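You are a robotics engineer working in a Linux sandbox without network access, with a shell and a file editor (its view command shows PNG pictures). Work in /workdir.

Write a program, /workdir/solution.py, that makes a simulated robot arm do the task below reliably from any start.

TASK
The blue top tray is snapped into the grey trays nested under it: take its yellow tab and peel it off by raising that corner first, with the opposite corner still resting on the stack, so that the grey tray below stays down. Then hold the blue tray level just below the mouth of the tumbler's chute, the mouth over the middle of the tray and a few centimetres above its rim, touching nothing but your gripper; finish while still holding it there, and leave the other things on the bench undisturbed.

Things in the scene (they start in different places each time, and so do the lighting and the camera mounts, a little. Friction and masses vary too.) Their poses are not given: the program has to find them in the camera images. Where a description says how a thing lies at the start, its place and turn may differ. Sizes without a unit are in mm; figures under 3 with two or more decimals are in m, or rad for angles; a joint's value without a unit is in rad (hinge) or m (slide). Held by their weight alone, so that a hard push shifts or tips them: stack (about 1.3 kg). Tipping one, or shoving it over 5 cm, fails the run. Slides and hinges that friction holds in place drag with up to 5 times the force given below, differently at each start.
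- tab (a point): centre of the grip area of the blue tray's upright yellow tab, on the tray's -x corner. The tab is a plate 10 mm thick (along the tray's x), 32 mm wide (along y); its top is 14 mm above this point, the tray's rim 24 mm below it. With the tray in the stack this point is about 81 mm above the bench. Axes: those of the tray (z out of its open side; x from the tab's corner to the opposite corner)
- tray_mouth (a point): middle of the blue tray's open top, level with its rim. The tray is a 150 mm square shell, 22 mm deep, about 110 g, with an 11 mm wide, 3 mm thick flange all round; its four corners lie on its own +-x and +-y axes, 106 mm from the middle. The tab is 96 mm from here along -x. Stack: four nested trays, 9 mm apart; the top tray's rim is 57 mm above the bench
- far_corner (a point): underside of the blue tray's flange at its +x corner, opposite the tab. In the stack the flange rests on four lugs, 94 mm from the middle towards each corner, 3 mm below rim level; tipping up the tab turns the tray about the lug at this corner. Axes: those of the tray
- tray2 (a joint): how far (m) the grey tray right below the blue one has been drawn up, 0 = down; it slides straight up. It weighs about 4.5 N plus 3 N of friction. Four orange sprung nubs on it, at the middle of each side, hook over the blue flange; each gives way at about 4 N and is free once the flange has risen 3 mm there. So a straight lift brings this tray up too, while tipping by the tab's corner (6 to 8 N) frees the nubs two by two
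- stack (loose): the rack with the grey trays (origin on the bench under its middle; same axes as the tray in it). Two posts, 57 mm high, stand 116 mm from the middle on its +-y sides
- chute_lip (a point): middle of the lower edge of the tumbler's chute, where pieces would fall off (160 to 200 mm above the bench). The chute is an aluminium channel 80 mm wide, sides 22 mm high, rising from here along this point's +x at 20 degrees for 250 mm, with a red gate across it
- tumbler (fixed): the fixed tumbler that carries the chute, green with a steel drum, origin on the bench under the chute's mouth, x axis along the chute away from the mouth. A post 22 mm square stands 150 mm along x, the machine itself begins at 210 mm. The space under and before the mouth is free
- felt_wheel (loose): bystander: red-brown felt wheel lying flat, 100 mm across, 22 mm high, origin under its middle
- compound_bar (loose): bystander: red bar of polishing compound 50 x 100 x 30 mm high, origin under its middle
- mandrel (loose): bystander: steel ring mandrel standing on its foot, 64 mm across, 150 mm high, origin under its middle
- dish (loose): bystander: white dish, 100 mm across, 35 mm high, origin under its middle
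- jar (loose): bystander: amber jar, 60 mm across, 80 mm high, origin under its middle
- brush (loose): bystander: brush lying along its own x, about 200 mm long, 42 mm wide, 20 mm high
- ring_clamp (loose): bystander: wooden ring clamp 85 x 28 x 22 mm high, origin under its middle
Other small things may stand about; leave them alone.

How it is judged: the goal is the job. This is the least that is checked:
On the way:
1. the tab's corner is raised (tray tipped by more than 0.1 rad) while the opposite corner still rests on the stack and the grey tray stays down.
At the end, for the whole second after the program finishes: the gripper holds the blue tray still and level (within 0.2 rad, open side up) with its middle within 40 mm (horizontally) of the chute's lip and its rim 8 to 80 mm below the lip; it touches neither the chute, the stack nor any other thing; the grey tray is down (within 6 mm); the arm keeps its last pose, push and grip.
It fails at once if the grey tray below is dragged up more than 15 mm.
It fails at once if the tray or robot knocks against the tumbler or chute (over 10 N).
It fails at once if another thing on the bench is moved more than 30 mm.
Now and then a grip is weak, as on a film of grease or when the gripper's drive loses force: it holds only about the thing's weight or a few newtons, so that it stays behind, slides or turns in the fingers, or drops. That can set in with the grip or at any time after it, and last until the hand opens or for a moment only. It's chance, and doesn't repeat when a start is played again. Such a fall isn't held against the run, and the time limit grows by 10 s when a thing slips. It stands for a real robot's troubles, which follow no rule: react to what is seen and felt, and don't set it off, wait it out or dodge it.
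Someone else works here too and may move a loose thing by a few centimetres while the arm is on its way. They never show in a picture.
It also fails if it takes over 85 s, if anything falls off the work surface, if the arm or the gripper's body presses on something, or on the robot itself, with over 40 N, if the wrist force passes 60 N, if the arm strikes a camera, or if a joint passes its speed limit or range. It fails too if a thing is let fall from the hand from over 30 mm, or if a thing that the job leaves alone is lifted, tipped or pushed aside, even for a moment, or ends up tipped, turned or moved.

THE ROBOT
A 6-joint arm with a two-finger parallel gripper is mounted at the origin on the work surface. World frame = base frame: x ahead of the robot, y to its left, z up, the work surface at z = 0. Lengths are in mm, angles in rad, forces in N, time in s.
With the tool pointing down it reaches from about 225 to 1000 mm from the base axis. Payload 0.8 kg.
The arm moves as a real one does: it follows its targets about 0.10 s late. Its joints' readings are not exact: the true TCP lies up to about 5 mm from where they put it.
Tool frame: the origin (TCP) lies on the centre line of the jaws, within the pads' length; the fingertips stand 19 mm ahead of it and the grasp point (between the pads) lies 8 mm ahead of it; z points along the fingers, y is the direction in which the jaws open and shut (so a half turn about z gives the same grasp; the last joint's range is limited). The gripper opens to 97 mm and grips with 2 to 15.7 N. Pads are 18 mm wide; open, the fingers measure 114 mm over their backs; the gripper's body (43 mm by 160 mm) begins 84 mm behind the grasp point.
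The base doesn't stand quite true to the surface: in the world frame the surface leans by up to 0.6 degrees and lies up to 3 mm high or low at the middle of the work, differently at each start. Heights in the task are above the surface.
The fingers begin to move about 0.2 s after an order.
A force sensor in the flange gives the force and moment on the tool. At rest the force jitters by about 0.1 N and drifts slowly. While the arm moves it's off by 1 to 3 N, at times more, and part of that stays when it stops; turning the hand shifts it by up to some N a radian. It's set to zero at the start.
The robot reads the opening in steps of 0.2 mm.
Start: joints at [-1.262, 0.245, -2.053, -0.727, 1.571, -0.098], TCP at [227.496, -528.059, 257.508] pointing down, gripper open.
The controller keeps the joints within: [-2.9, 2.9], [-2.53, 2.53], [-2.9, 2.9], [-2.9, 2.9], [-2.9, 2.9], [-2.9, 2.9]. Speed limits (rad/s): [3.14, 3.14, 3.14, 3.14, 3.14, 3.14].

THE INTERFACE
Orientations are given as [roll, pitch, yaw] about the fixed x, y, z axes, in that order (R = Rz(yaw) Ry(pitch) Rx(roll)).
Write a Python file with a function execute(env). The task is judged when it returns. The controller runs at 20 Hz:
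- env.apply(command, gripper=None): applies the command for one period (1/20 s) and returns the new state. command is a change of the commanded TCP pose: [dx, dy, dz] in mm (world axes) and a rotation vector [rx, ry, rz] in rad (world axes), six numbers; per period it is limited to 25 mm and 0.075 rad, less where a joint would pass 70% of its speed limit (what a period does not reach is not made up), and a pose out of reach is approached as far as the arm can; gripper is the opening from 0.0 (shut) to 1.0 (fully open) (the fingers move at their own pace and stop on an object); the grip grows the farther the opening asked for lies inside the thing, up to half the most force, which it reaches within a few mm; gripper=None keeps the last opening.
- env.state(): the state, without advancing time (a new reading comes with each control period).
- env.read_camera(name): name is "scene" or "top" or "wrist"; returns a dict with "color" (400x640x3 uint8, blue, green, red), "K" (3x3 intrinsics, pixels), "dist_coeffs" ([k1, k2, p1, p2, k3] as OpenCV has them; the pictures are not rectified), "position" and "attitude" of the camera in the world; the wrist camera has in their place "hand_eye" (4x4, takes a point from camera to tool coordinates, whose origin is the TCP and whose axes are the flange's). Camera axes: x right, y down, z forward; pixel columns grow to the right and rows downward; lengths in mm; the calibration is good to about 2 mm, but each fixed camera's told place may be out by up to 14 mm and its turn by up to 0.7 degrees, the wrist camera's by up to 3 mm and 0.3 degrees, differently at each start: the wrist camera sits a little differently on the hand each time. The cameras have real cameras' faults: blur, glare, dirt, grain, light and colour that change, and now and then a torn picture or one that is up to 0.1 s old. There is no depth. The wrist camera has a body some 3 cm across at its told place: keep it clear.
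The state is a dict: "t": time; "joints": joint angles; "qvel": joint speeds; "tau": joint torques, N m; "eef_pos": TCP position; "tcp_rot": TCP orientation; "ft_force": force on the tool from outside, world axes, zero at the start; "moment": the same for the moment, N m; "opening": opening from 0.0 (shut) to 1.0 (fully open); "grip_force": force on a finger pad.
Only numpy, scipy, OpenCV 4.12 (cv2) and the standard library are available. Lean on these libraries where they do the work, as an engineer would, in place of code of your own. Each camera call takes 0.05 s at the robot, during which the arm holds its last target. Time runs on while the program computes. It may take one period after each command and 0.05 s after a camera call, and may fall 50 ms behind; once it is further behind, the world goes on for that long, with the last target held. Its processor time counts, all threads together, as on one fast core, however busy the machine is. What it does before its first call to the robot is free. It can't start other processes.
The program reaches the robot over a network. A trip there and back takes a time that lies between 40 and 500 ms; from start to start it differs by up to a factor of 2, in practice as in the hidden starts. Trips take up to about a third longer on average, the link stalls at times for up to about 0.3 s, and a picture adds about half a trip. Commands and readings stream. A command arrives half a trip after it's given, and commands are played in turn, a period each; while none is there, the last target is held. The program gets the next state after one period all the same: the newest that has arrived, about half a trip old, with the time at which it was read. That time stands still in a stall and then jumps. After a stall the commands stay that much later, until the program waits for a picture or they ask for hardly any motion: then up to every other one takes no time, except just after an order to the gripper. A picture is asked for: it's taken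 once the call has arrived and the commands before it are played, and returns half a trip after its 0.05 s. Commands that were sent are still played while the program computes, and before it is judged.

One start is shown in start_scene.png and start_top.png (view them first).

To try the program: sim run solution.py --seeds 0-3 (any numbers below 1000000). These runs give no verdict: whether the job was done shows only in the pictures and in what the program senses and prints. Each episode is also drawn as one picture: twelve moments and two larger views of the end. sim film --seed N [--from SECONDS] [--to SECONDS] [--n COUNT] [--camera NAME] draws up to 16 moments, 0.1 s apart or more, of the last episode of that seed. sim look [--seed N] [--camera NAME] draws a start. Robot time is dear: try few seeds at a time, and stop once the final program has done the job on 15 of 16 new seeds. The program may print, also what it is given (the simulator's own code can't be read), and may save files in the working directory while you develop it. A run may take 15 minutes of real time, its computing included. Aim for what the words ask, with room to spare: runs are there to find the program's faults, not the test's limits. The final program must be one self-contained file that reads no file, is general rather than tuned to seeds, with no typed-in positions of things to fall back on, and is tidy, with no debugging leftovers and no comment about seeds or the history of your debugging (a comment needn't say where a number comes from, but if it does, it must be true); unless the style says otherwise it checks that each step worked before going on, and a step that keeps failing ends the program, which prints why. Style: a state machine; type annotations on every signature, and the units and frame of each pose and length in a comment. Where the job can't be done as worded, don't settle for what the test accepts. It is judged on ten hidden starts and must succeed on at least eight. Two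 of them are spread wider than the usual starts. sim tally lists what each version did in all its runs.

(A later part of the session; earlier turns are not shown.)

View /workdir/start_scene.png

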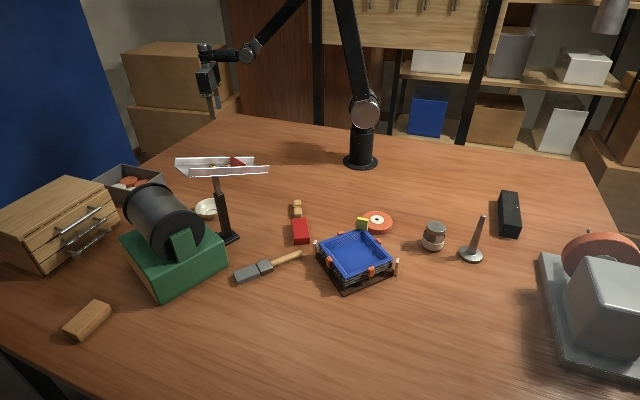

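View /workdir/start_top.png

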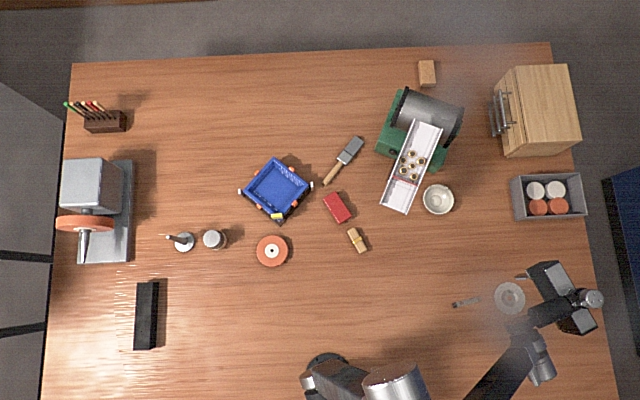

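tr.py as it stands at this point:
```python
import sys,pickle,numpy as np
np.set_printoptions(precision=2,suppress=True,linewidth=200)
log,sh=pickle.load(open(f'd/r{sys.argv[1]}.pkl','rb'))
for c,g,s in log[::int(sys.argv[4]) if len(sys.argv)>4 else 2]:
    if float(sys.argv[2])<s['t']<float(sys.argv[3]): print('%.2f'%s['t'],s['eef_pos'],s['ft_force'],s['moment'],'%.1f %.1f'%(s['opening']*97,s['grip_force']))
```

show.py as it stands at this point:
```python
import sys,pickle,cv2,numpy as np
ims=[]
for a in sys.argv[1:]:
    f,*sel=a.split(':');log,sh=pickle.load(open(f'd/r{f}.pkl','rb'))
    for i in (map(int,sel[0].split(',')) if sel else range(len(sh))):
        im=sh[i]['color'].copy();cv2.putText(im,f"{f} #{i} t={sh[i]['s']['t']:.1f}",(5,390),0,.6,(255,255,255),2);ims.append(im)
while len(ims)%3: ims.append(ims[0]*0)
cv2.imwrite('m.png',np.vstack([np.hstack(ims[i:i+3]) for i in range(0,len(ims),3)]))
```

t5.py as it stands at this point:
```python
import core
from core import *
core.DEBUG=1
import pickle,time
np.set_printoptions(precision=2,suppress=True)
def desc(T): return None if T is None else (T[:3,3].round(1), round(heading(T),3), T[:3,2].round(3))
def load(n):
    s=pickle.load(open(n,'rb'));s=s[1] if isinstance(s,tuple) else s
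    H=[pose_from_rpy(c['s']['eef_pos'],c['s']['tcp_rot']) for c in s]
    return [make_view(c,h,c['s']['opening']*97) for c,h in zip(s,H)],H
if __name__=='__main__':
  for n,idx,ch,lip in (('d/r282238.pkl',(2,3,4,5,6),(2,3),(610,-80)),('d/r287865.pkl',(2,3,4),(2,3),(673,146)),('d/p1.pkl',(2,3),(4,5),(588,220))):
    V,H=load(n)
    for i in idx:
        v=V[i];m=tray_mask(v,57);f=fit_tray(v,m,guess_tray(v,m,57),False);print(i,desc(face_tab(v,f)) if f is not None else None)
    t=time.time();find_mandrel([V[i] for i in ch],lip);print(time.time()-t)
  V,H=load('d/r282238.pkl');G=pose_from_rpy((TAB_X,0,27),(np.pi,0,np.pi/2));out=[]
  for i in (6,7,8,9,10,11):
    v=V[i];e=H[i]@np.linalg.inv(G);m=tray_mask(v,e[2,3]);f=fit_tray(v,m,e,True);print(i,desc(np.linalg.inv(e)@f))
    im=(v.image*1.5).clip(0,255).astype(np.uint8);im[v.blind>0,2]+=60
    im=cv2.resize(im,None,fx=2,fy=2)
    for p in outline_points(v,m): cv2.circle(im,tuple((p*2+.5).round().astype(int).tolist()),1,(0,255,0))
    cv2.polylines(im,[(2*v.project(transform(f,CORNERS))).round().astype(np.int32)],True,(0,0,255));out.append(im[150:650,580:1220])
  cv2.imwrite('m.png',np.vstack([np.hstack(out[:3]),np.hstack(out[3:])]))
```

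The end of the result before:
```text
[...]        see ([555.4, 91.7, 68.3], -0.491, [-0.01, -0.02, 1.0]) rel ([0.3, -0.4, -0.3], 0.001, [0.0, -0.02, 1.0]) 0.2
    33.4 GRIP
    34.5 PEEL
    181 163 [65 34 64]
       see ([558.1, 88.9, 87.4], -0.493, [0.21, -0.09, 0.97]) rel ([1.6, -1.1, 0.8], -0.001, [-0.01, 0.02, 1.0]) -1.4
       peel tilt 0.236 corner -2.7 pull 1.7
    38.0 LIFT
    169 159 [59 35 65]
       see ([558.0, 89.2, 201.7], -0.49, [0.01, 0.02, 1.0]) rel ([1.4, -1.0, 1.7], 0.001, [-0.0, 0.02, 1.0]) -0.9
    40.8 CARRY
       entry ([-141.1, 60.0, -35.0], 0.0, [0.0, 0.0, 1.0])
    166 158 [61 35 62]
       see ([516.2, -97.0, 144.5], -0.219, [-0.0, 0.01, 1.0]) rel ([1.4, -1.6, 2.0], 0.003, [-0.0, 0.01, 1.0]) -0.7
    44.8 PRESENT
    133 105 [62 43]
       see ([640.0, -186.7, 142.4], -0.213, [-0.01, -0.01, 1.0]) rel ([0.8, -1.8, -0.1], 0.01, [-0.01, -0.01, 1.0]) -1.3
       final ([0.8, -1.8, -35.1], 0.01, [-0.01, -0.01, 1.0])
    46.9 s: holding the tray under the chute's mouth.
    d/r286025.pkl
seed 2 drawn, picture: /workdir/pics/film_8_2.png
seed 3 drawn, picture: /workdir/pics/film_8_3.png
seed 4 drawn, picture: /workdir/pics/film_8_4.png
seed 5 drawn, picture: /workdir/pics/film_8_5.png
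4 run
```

```bash
cd /workdir; python3 tr.py 286025 15 24 2; echo; python3 tr.py 289479 14.5 19 2; python3 show.py 286025:5,6,7,8 281876:1,2,8,9,10
```

View /workdir/m.png

```text
15.03 [471.79 137.53  87.86] [-1.11 -7.66  0.17] [-0.48  0.07  0.31] 55.1 0.0
15.13 [471.78 137.53  87.86] [-0.84 -7.97  0.38] [-0.48  0.07  0.32] 55.1 0.0
15.23 [471.79 137.53  87.87] [-0.88 -7.73  0.29] [-0.48  0.07  0.32] 55.1 0.0
15.26 [471.79 137.52  87.87] [-1.11 -7.88  0.24] [-0.48  0.07  0.32] 55.1 0.0
15.39 [471.8  137.53  87.87] [-0.91 -7.9  -0.03] [-0.48  0.08  0.32] 55.1 0.0
15.53 [472.09 137.58  88.1 ] [-1.14 -7.77  0.17] [-0.49  0.06  0.31] 55.1 0.0
15.62 [472.12 137.58  88.13] [-1.13 -8.02  0.37] [-0.48  0.07  0.31] 55.1 0.0
15.72 [472.13 137.59  88.13] [-0.99 -7.94  0.25] [-0.48  0.06  0.32] 55.1 0.0
15.83 [472.   137.56  87.72] [-0.61 -7.82  0.32] [-0.46  0.06  0.3 ] 44.7 0.0
15.93 [471.92 137.55  87.45] [-1.17 -7.62  0.33] [-0.46  0.07  0.3 ] 30.3 0.0
16.01 [471.91 137.54  87.41] [-0.88 -7.66  0.13] [-0.47  0.08  0.31] 19.4 0.0
16.12 [471.49 137.82  87.34] [-2.92 -5.36  4.44] [-0.03  0.43  0.31] 10.0 7.8
16.23 [471.49 137.82  87.35] [-2.73 -5.82  3.4 ] [-0.08  0.37  0.32] 10.0 7.8
16.33 [471.49 137.82  87.35] [-2.77 -5.76  3.29] [-0.09  0.37  0.31] 10.0 7.8
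16.42 [471.49 137.81  87.35] [-2.97 -5.34  3.52] [-0.02  0.38  0.31] 10.0 7.8
16.53 [471.48 137.81  87.35] [-2.72 -5.16  3.43] [0.02 0.39 0.31] 10.0 7.8
16.62 [471.43 137.77  87.28] [ 0.17 -4.57  8.05] [ 0.07 -0.17  0.29] 10.0 7.8
16.73 [471.41 137.73  87.02] [ 0.39 -5.89 16.16] [-0.19 -0.18  0.29] 10.2 7.9
16.83 [471.25 137.48  87.05] [ 1.95 -6.79  9.9 ] [-0.26 -0.61  0.34] 10.2 8.0
16.93 [470.13 136.8   87.01] [ 2.28 -7.41  5.57] [-0.39 -0.59  0.39] 10.6 8.1
17.03 [468.79 136.33  87.19] [ 3.48 -7.69 -2.32] [-0.47 -0.95  0.48] 10.9 8.1
17.12 [467.82 135.88  88.21] [ 2.69 -9.19 -5.93] [-0.57 -0.76  0.49] 11.1 7.9
17.24 [468.73 136.3   91.89] [-1.03 -6.83 -2.53] [-0.27  0.02  0.43] 10.9 7.8
17.33 [470.51 136.77  95.56] [-3.26 -5.15  0.51] [0.08 0.38 0.35] 10.6 7.7
17.43 [471.9  136.3   98.75] [-3.67 -6.67 -0.16] [-0.17  0.44  0.39] 10.4 7.8
17.53 [473.15 135.88 101.55] [-3.65 -6.7  -0.25] [-0.18  0.44  0.37] 10.4 7.8
17.62 [474.23 135.51 104.04] [-4.04 -7.1   0.48] [-0.21  0.45  0.37] 10.4 7.9
17.73 [476.33 135.11 107.37] [-1.04 -6.95 -0.07] [-0.24  0.05  0.33] 10.4 7.9
17.83 [477.06 134.65 109.77] [-1.19 -7.35 -1.29] [-0.29 -0.1   0.33] 10.4 7.9
17.93 [477.49 134.27 111.79] [ 0.51 -8.08 -0.79] [-0.33 -0.24  0.33] 10.4 7.9
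18.02 [478.04 133.91 114.01] [ 0.91 -7.61 -0.09] [-0.4  -0.31  0.35] 10.4 7.9
18.14 [478.69 133.59 116.55] [ 0.75 -8.43 -0.06] [-0.42 -0.36  0.36] 10.4 7.9
18.22 [478.88 133.52 118.02] [-0.66 -8.58 -0.04] [-0.38 -0.21  0.36] 10.4 7.9
18.32 [479.12 133.49 120.03] [-0.68 -6.67  0.07] [-0.23 -0.1   0.34] 10.4 7.9
18.43 [479.44 133.1  121.85] [ 0.63 -7.35  0.26] [-0.32 -0.14  0.42] 10.4 7.9
18.52 [480.01 132.88 123.3 ] [ 0.4  -8.13  0.08] [-0.32 -0.11  0.44] 10.4 7.9
18.62 [480.63 132.57 124.84] [-0.5  -7.3   0.25] [-0.32 -0.12  0.44] 10.4 7.9
18.74 [481.1  132.29 126.2 ] [ 0.28 -7.66  0.18] [-0.32 -0.15  0.44] 10.4 7.9
18.82 [481.4  132.12 127.02] [ 0.21 -7.75  0.27] [-0.34 -0.15  0.46] 10.4 7.9
18.93 [481.69 131.95 127.77] [ 0.52 -7.63  0.38] [-0.34 -0.14  0.46] 10.4 7.9
19.03 [481.82 131.87 128.15] [ 0.32 -7.48  0.48] [-0.33 -0.14  0.46] 10.4 7.9
19.65 [481.81 131.85 128.21] [ 0.33 -7.83  0.29] [-0.37 -0.18  0.46] 10.4 7.9
19.79 [481.81 131.85 128.2 ] [ 0.35 -7.94  0.57] [-0.38 -0.19  0.47] 10.4 7.9
19.89 [481.81 131.85 128.21] [ 0.46 -7.89  0.35] [-0.38 -0.19  0.46] 10.4 7.9
19.96 [481.81 131.85 128.2 ] [ 0.24 -8.01  0.35] [-0.39 -0.19  0.46] 10.4 7.9
20.08 [481.81 131.85 128.21] [ 0.78 -8.18  0.26] [-0.39 -0.19  0.47] 10.4 7.9
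20.19 [481.81 131.85 128.2 ] [ 0.44 -7.89  0.46] [-0.38 -0.19  0.47] 10.4 7.9
20.77 [481.82 131.86 128.21] [ 0.65 -7.93  0.5 ] [-0.39 -0.19  0.47] 10.4 7.9
20.90 [481.81 131.86 128.21] [ 0.49 -8.01  0.28] [-0.39 -0.19  0.47] 10.4 7.9
21.00 [481.81 131.85 128.21] [ 0.51 -7.96  0.38] [-0.39 -0.19  0.47] 10.4 7.9
21.09 [481.81 131.86 128.21] [ 0.5  -8.1   0.32] [-0.39 -0.19  0.47] 10.4 7.9
21.20 [481.81 131.86 128.21] [ 0.73 -8.23  0.36] [-0.39 -0.2   0.47] 10.4 7.9
21.27 [482.93 131.61 128.71] [-0.4  -6.12  1.82] [-0.03  0.08  0.46] 10.2 7.8
21.38 [485.22 131.24 129.68] [ 0.07 -5.64  0.58] [0.13 0.21 0.45] 10.2 7.9
21.49 [483.42 131.91 127.64] [-0.74 -5.78  0.07] [0.1  0.15 0.48] 10.2 7.9
21.60 [481.58 132.7  123.86] [-0.02 -6.57  1.49] [-0.03 -0.    0.54] 10.2 8.0
21.70 [479.78 133.71 119.73] [ 0.35 -6.51  0.18] [-0.01 -0.05  0.5 ] 10.2 8.0
21.79 [478.13 134.6  115.89] [ 1.68 -5.92  0.9 ] [-0.   -0.17  0.5 ] 10.2 8.0
21.90 [476.53 135.65 111.84] [ 0.39 -5.06  1.39] [ 0.04 -0.16  0.47] 10.2 8.0
22.00 [475.12 136.32 108.36] [ 0.29 -6.67  1.52] [-0.12 -0.19  0.48] 10.2 8.0
22.10 [473.88 136.77 105.19] [ 1.   -6.58  1.25] [-0.29 -0.17  0.42] 10.2 8.0
22.19 [472.8  137.22 102.62] [ 0.41 -6.85  1.75] [-0.36 -0.15  0.39] 10.2 8.0
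22.30 [471.67 137.72 100.16] [-0.13 -6.05  1.74] [-0.37 -0.05  0.3 ] 10.2 8.0
22.36 [471.2  137.96  99.16] [-0.75 -6.61  2.29] [-0.41  0.01  0.31] 10.2 7.9
22.50 [470.58 138.29  97.95] [-1.64 -7.26  1.8 ] [-0.44  0.12  0.27] 10.2 7.9
22.60 [470.64 138.36  97.96] [-1.94 -6.99  2.01] [-0.42  0.21  0.25] 10.2 7.9
22.70 [470.84 138.36  98.07] [ 0.07 -7.07  0.71] [-0.37 -0.03  0.32] 16.1 0.0
22.79 [470.84 138.36  98.08] [ 0.09 -7.08  0.57] [-0.37 -0.01  0.32] 28.6 0.0
22.89 [470.84 138.36  98.08] [ 0.33 -6.83  0.58] [-0.37 -0.02  0.32] 43.4 0.0
22.96 [470.84 138.37  98.08] [ 0.02 -6.96  0.46] [-0.36 -0.02  0.33] 51.6 0.0
23.10 [470.84 138.36  98.08] [ 0.19 -7.02  0.47] [-0.36 -0.03  0.32] 54.9 0.0
23.20 [470.84 138.36  98.08] [-0.05 -7.16  0.45] [-0.36 -0.02  0.33] 55.1 0.0
23.28 [470.84 138.36  98.08] [ 0.12 -7.24  0.88] [-0.37 -0.02  0.32] 55.1 0.0
23.40 [470.84 138.36  98.08] [ 0.09 -7.18  0.64] [-0.36 -0.02  0.33] 55.1 0.0
23.50 [470.84 138.37  98.08] [ 0.39 -7.19  0.7 ] [-0.36 -0.02  0.33] 55.1 0.0
23.58 [469.23 138.04  97.78] [-0.87 -7.54  0.02] [-0.37 -0.02  0.33] 55.1 0.0
23.69 [467.98 138.34 103.51] [-1.13 -7.69 -0.68] [-0.39 -0.    0.35] 55.1 0.0
23.80 [470.56 139.7  115.23] [-0.08 -7.89 -1.25] [-0.4  -0.03  0.36] 55.1 0.0
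23.90 [472.68 140.91 126.54] [ 0.02 -6.18  0.71] [-0.36 -0.05  0.33] 55.1 0.0
23.99 [473.83 141.79 135.67] [ 0.12 -7.17  0.67] [-0.34 -0.06  0.31] 55.1 0.0

14.61 [461.17 149.14  89.3 ] [-0.08  0.33 -0.43] [ 0.02  0.01 -0.  ] 55.1 0.0
14.72 [461.16 149.15  89.3 ] [-0.35  0.32 -0.42] [ 0.02  0.   -0.  ] 55.1 0.0
14.81 [461.16 149.14  89.3 ] [-0.39  0.03 -0.38] [ 0.02  0.   -0.  ] 55.1 0.0
14.92 [461.17 149.14  89.3 ] [-0.43 -0.08 -0.55] [ 0.02 -0.   -0.  ] 55.1 0.0
15.01 [461.16 149.14  89.3 ] [-0.63 -0.19 -0.73] [ 0.01  0.   -0.01] 55.1 0.0
15.11 [461.17 149.14  89.3 ] [-0.48  0.06 -0.51] [ 0.    0.01 -0.  ] 55.1 0.0
15.22 [461.18 149.07  89.3 ] [-0.55 -0.29 -0.38] [ 0.01  0.   -0.  ] 46.8 0.0
15.31 [461.28 148.79  89.3 ] [-0.56  0.   -0.59] [ 0.01  0.01 -0.01] 34.2 0.0
15.40 [461.31 148.67  89.3 ] [-0.44 -0.14 -0.47] [0.01 0.01 0.  ] 20.5 0.0
15.51 [461.42 148.67  89.37] [ 0.95  0.21 -2.47] [ 0.11 -0.29 -0.  ] 10.2 7.8
15.62 [461.42 148.67  89.36] [ 0.83  0.17 -2.19] [ 0.12 -0.27  0.  ] 10.2 7.8
15.72 [461.42 148.67  89.36] [ 0.85 -0.01 -2.43] [ 0.11 -0.28  0.  ] 10.2 7.8
15.80 [461.41 148.67  89.36] [ 0.88  0.07 -2.33] [ 0.11 -0.28 -0.01] 10.2 7.8
15.91 [461.41 148.63  89.34] [ 2.11  0.85 -1.44] [ 0.22 -0.45 -0.01] 10.2 7.8
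16.02 [461.29 148.57  89.17] [ 2.66  1.31 10.18] [ 0.41 -0.66 -0.01] 10.4 7.9
16.10 [461.18 148.4   89.24] [4.35 2.54 3.82] [ 0.54 -0.98 -0.01] 10.4 8.0
16.18 [460.53 147.82  89.25] [4.22 1.34 2.68] [ 0.48 -0.92  0.  ] 10.7 8.2
16.31 [458.7  146.62  89.56] [ 2.41  0.6  -5.39] [ 0.3  -0.63  0.03] 11.1 8.2
16.41 [458.52 146.2   91.1 ] [-0.5  -0.25 -6.21] [ 0.24 -0.35  0.03] 11.1 8.1
16.50 [458.97 146.39  93.39] [-3.09 -1.24 -3.75] [-0.04  0.25  0.03] 10.9 8.0
16.62 [460.64 147.36  97.11] [-4.07 -1.99 -0.82] [-0.32  0.51  0.  ] 10.7 7.8
16.70 [461.85 148.24  99.64] [-3.48 -2.54 -0.69] [-0.23  0.44 -0.01] 10.7 7.7
16.82 [463.05 149.19 102.73] [-3.61 -1.9  -1.48] [-0.21  0.47  0.  ] 10.7 7.6
16.92 [463.89 149.73 105.22] [-3.93 -0.7  -0.63] [-0.21  0.48 -0.02] 10.6 7.6
17.01 [464.59 150.11 107.46] [-3.21 -1.58 -0.39] [-0.21  0.45 -0.01] 10.6 7.6
17.11 [465.22 150.43 109.83] [-2.77 -1.81  0.  ] [-0.23  0.47 -0.01] 10.6 7.6
17.21 [465.84 150.71 112.17] [-3.02 -1.95 -0.73] [-0.23  0.48 -0.  ] 10.6 7.6
17.32 [466.55 151.   114.69] [-3.69 -2.2  -1.01] [-0.23  0.49 -0.01] 10.6 7.6
17.41 [467.16 151.25 116.77] [-4.07 -2.01 -0.53] [-0.25  0.52 -0.01] 10.6 7.6
17.51 [467.82 151.53 118.96] [-3.61 -2.36 -1.06] [-0.25  0.53 -0.01] 10.6 7.6
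17.61 [468.54 151.78 121.06] [-3.82 -1.98  0.23] [-0.27  0.5   0.01] 10.6 7.6
17.70 [469.65 152.34 123.12] [-0.57 -0.43 -0.56] [0.01 0.08 0.01] 10.6 7.6
17.81 [471.15 152.78 125.47] [-0.48 -0.18 -0.81] [ 0.01 -0.13 -0.02] 10.6 7.6
17.92 [471.29 152.88 126.89] [-0.3  -0.3  -1.16] [ 0.02 -0.12 -0.01] 10.6 7.6
18.01 [471.26 152.96 127.84] [-0.13 -0.66 -1.59] [ 0.07 -0.18 -0.02] 10.6 7.6
18.11 [471.54 153.06 128.85] [-0.14 -1.04 -1.79] [ 0.08 -0.25 -0.01] 10.6 7.6
18.21 [471.74 153.16 129.63] [ 1.06 -0.87 -1.38] [ 0.09 -0.28 -0.01] 10.6 7.6
18.31 [471.8 153.2 130.1] [ 1.06 -0.52 -1.38] [ 0.1  -0.29 -0.01] 10.6 7.6
18.42 [471.77 153.19 130.26] [ 0.78 -0.8  -1.47] [ 0.1  -0.3  -0.01] 10.7 7.6
18.89 [471.66 153.15 130.22] [ 1.09 -0.75 -1.77] [ 0.1  -0.3  -0.01] 10.7 7.7
18.99 [471.66 153.15 130.22] [ 1.21 -0.78 -1.6 ] [ 0.11 -0.3  -0.01] 10.7 7.7
```

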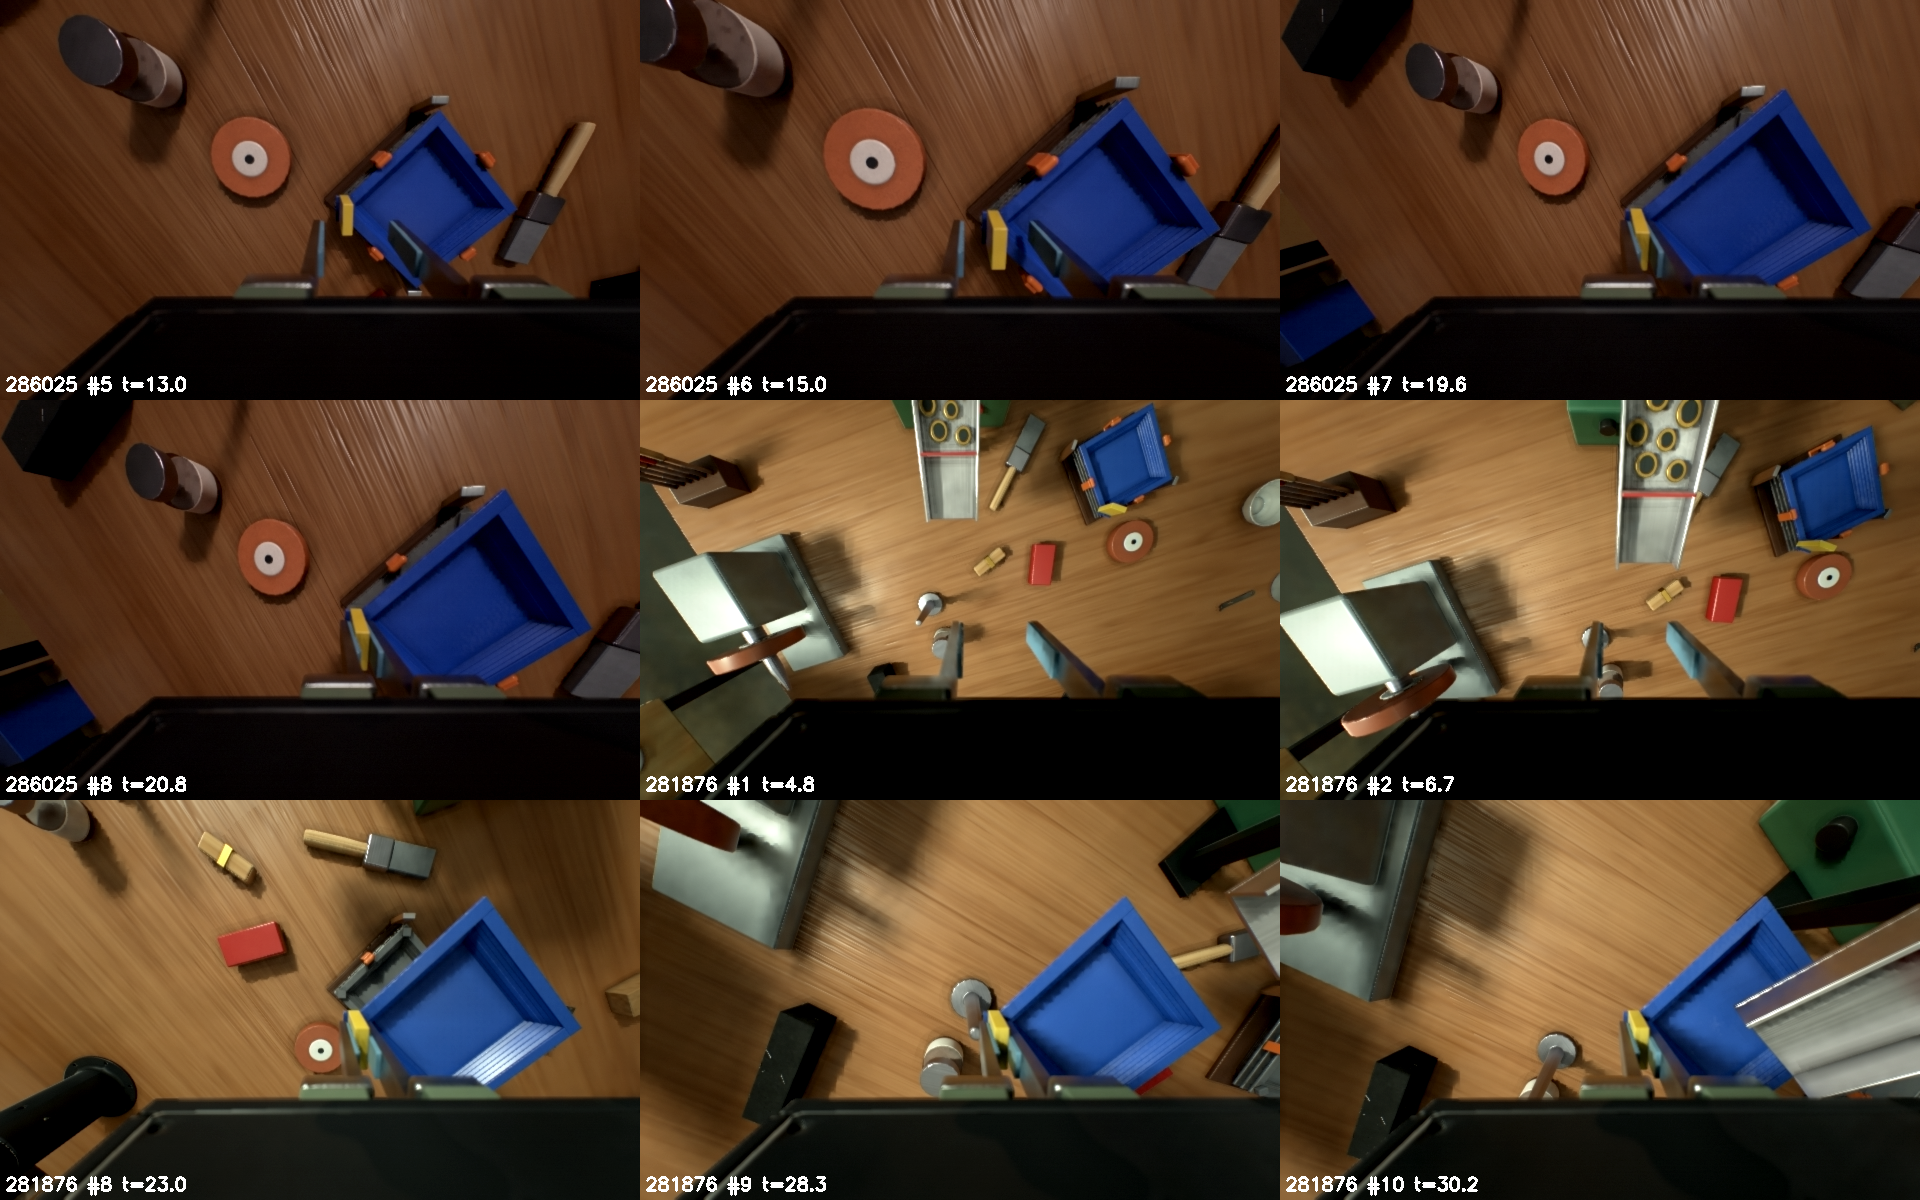

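```bash
cd /workdir; cat > t6.py <<'E'
from t5 import *
import glob,sys
def maps(v,places):
    blue,green,red=v.log_channels(0.8)
    cool=blue-red; wood=np.median(cool[v.blind==0])
    grey=np.interp(cool,(wood+0.1,0.5*wood,0.35,0.6),(0,1,1,0)).astype(np.float32) if 0 else np.where(cool<0.5,np.minimum(cool,0.1),wood).astype(np.float32)
    ang=np.linspace(0,2*np.pi,12,endpoint=False);c=np.c_[np.cos(ang),np.sin(ang),0*ang]
    P=places[:,None]+(0,0,12.)
    d=v.sample(grey,P+25*c)-v.sample(grey,P+38*c)
    vote=np.clip((d-0.08)/0.25,0,1); n=np.isfinite(d).sum(1)
    foot=np.nansum(vote,1)
    # rod
    lum=v.log_channels(0.6)[1]
    t=places-v.camera[:3,3]; t=np.c_[-t[:,1],t[:,0],0*t[:,0]]; t/=np.linalg.norm(t,axis=1)[:,None]+1e-9
    A=places[:,None]+grid([0],[0],np.linspace(70,145,6))
    m,l,r=(v.sample(lum,A+k*t[:,None]) for k in (0,-17,17))
    rod=np.clip((np.minimum(abs(m-l),abs(m-r))-abs(l-r)*.5)/0.15,0,1)
    return foot,n,np.nansum(rod,1),np.isfinite(rod).sum(1)
for f in sorted(glob.glob('d/r*.pkl')):
    V,H=load(f);sh=pickle.load(open(f,'rb'))[1]
    w=[i for i,c in enumerate(sh) if c['name']=='wrist']
    xs=np.arange(250,800,5.);ys=np.arange(-620,620,5.);pl=grid(xs,ys,[0])
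    M=np.array([maps(V[i],pl) for i in w[:2]]).sum(0)
    foot=M[0]/np.maximum(M[1],14);rod=M[2]/np.maximum(M[3],6)
    sc=(foot*(0.6+0.4*rod)).reshape(len(xs),-1).astype(np.float32)
    pk=np.flatnonzero((sc==cv2.dilate(sc,np.ones((15,15),np.uint8))).ravel()&(sc.ravel()>.1));pk=pk[np.argsort(-sc.ravel()[pk])][:4]
    print(f,*['(%d,%d) %.2f f%.2f r%.2f |'%(*pl[k,:2],sc.ravel()[k],foot[k],rod[k]) for k in pk])
E
python3 t6.py; python3 show.py 281876:1,2 282238:2,3 286025:1,2 287865:1,2 289479:1,2
```

View /workdir/m.png

```text
d/r281876.pkl (450,345) 0.99 f0.99 r1.00 | (450,-190) 0.53 f0.82 r0.11 | (660,-80) 0.49 f0.64 r0.42 | (720,40) 0.47 f0.59 r0.47 |
d/r282238.pkl (470,345) 0.96 f0.99 r0.95 | (385,515) 0.55 f0.86 r0.11 | (400,-245) 0.52 f0.87 r0.00 | (405,430) 0.45 f0.70 r0.11 |
d/r286025.pkl (495,445) 0.83 f0.96 r0.66 | (715,-15) 0.47 f0.59 r0.49 | (390,245) 0.47 f0.78 r0.00 | (255,-580) 0.42 f0.64 r0.13 |
d/r287865.pkl (495,345) 0.91 f0.91 r1.00 | (320,-275) 0.48 f0.71 r0.19 | (670,0) 0.43 f0.49 r0.70 | (465,-200) 0.38 f0.56 r0.18 |
d/r289479.pkl (475,-535) 0.83 f0.97 r0.64 | (440,550) 0.44 f0.68 r0.12 | (775,60) 0.44 f0.74 r0.00 | (345,265) 0.41 f0.66 r0.05 |
```

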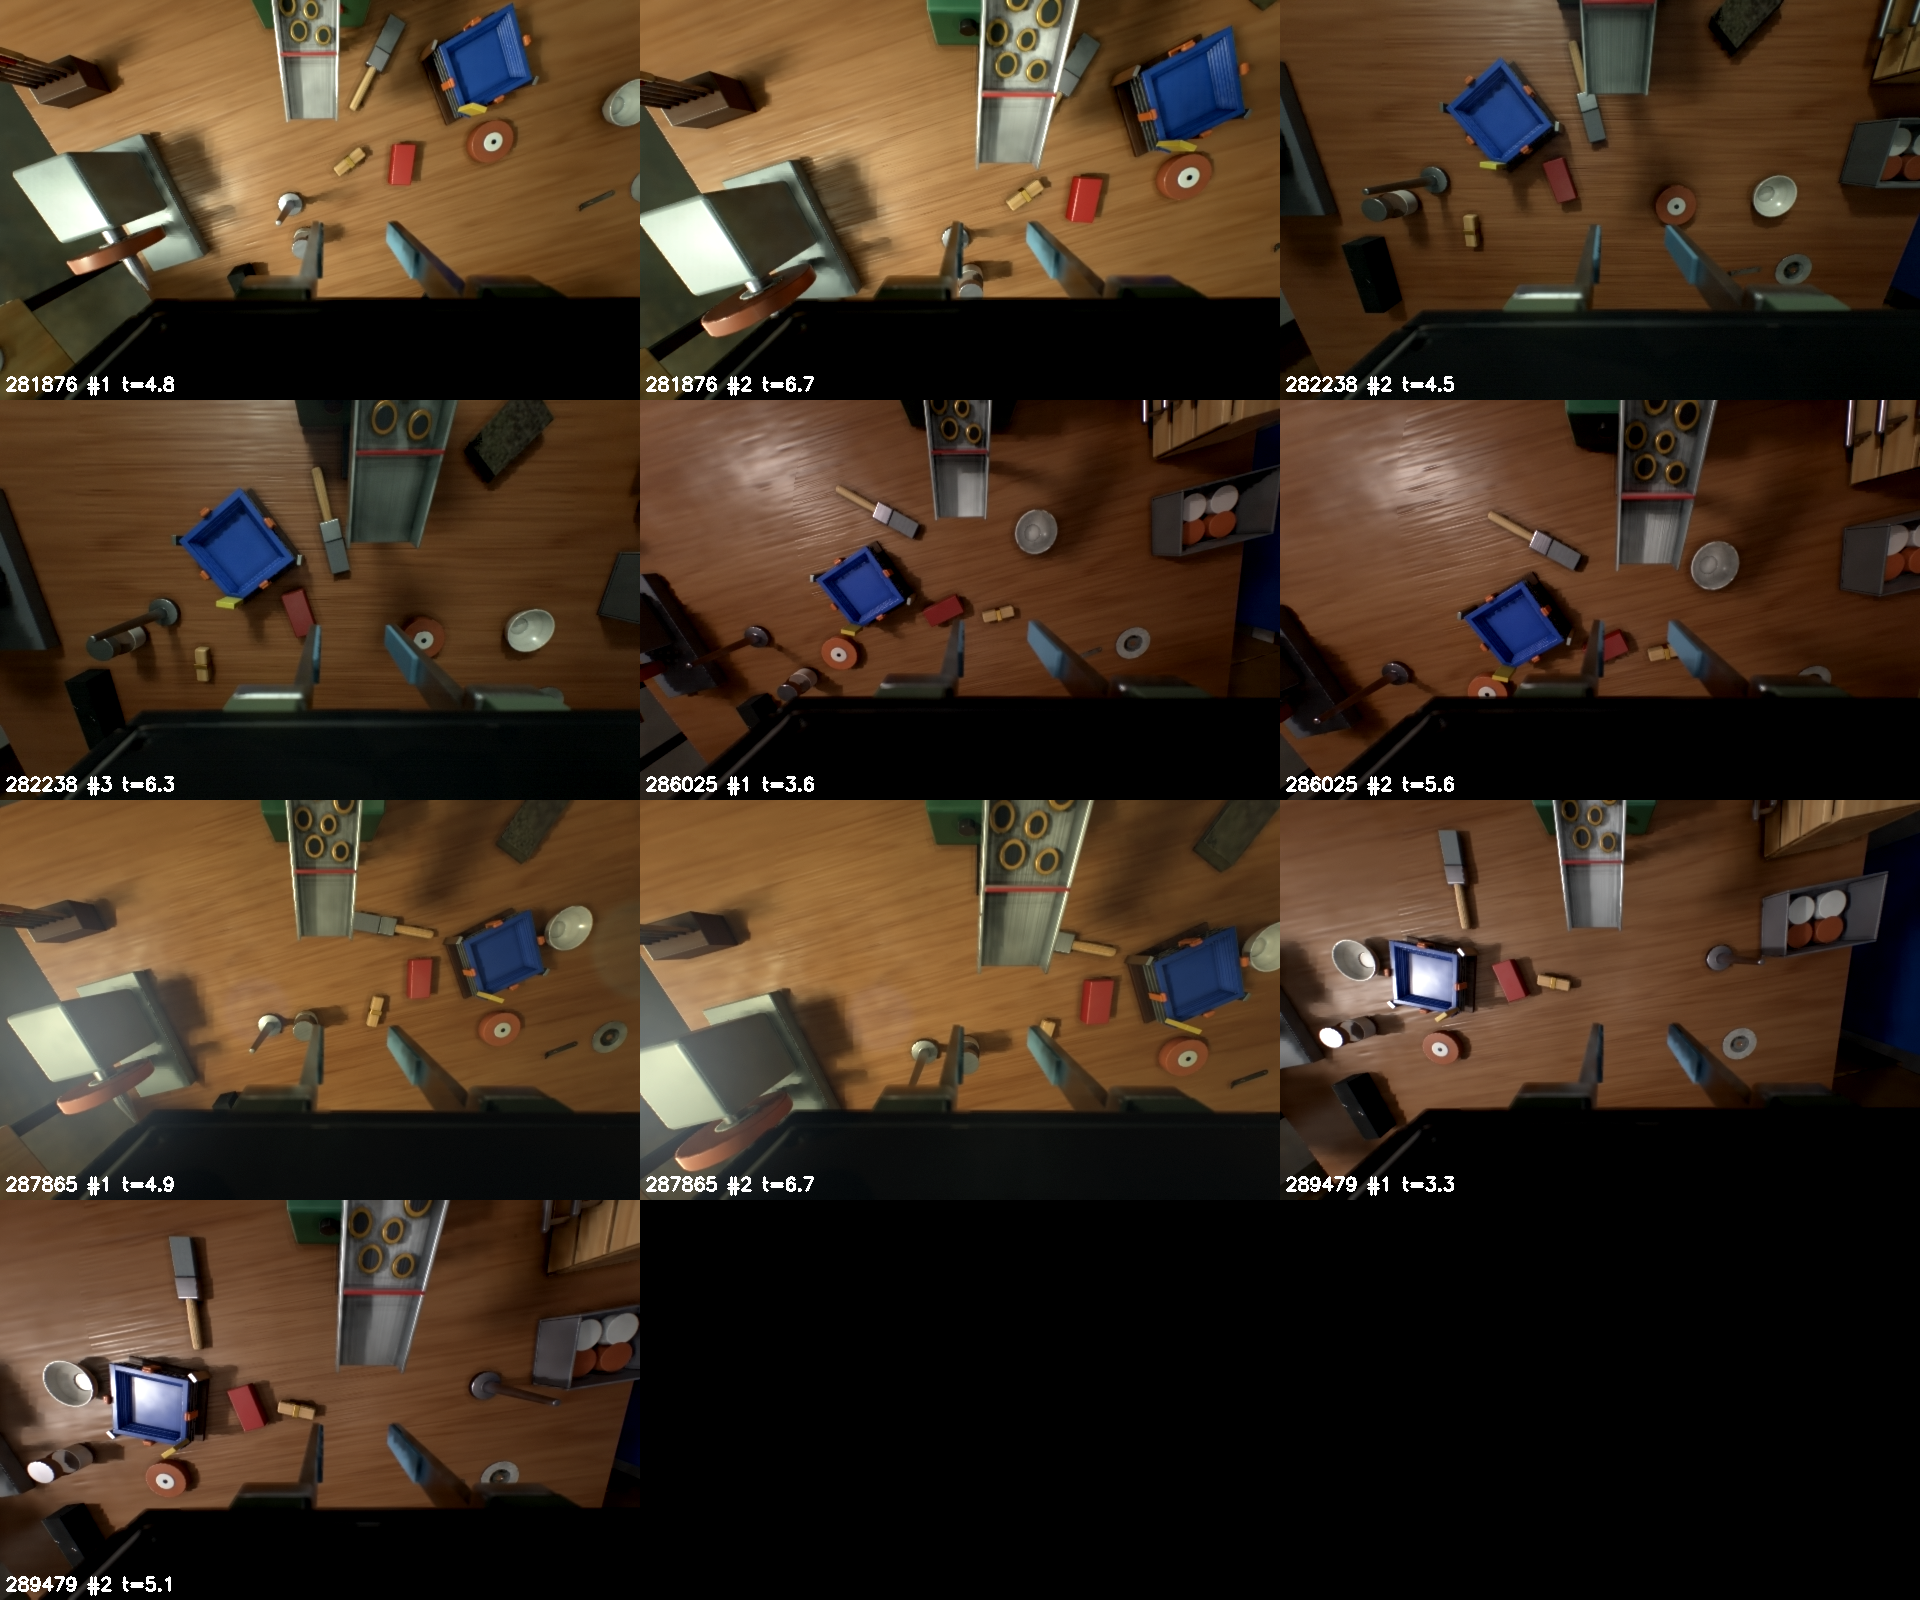

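```bash
cd /workdir; cat > t7.py <<'E'
from t5 import *
import sys
out=[]
for a in sys.argv[1:]:
  f,sel=a.split(':');V,H=load(f'd/r{f}.pkl')
  for i in map(int,sel.split(',')):
    v=V[i];m=tray_mask(v,60);g=guess_tray(v,m,60);t=fit_tray(v,m,g,False);print(f,i,desc(t))
    im=v.image.astype(np.uint8);im=cv2.resize(im,None,fx=3,fy=3,interpolation=cv2.INTER_CUBIC)
    cv2.drawContours(im,[c*3+1 for c in cv2.findContours(m,cv2.RETR_LIST,cv2.CHAIN_APPROX_NONE)[0]],-1,(0,255,255))
    for p in outline_points(v,m): cv2.circle(im,tuple((p*3+1).round().astype(int).tolist()),1,(0,255,0))
    if t is not None: cv2.polylines(im,[(3*v.project(transform(t,CORNERS))+1).round().astype(np.int32)],True,(0,0,255))
    out.append(cv2.getRectSubPix(im,(640,600),tuple(3*np.argwhere(m).mean(0)[::-1])))
while len(out)%3: out.append(out[0]*0)
cv2.imwrite('m.png',np.vstack([np.hstack(out[i:i+3]) for i in range(0,len(out),3)]))
E
python3 t7.py 289479:1,2,3,4,5,6
```

View /workdir/m.png

```text
108 101 [30 22 28 21]
289479 1 (array([547.5, 170.6,  70.1]), 1.977, array([-0.05,  0.07,  1.  ]))
104 94 [10 30 31 23]
289479 2 (array([549.5, 182.2,  60.6]), 1.971, array([-0.  ,  0.01,  1.  ]))
99 92 [14 27 29 22]
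289479 3 (array([549.5, 182.7,  59.9]), 1.97, array([0.  , 0.01, 1.  ]))
115 110 [31 25 30 24]
289479 4 (array([552.9, 187.8,  63.3]), 1.971, array([-0.03, -0.01,  1.  ]))
160 137 [50 37  9 41]
289479 5 (array([549.6, 186.6,  61.7]), 1.966, array([-0.03,  0.01,  1.  ]))
176 162 [66 34  9 53]
289479 6 (array([549.6, 186.5,  61.6]), 1.97, array([-0.02, -0.01,  1.  ]))
```

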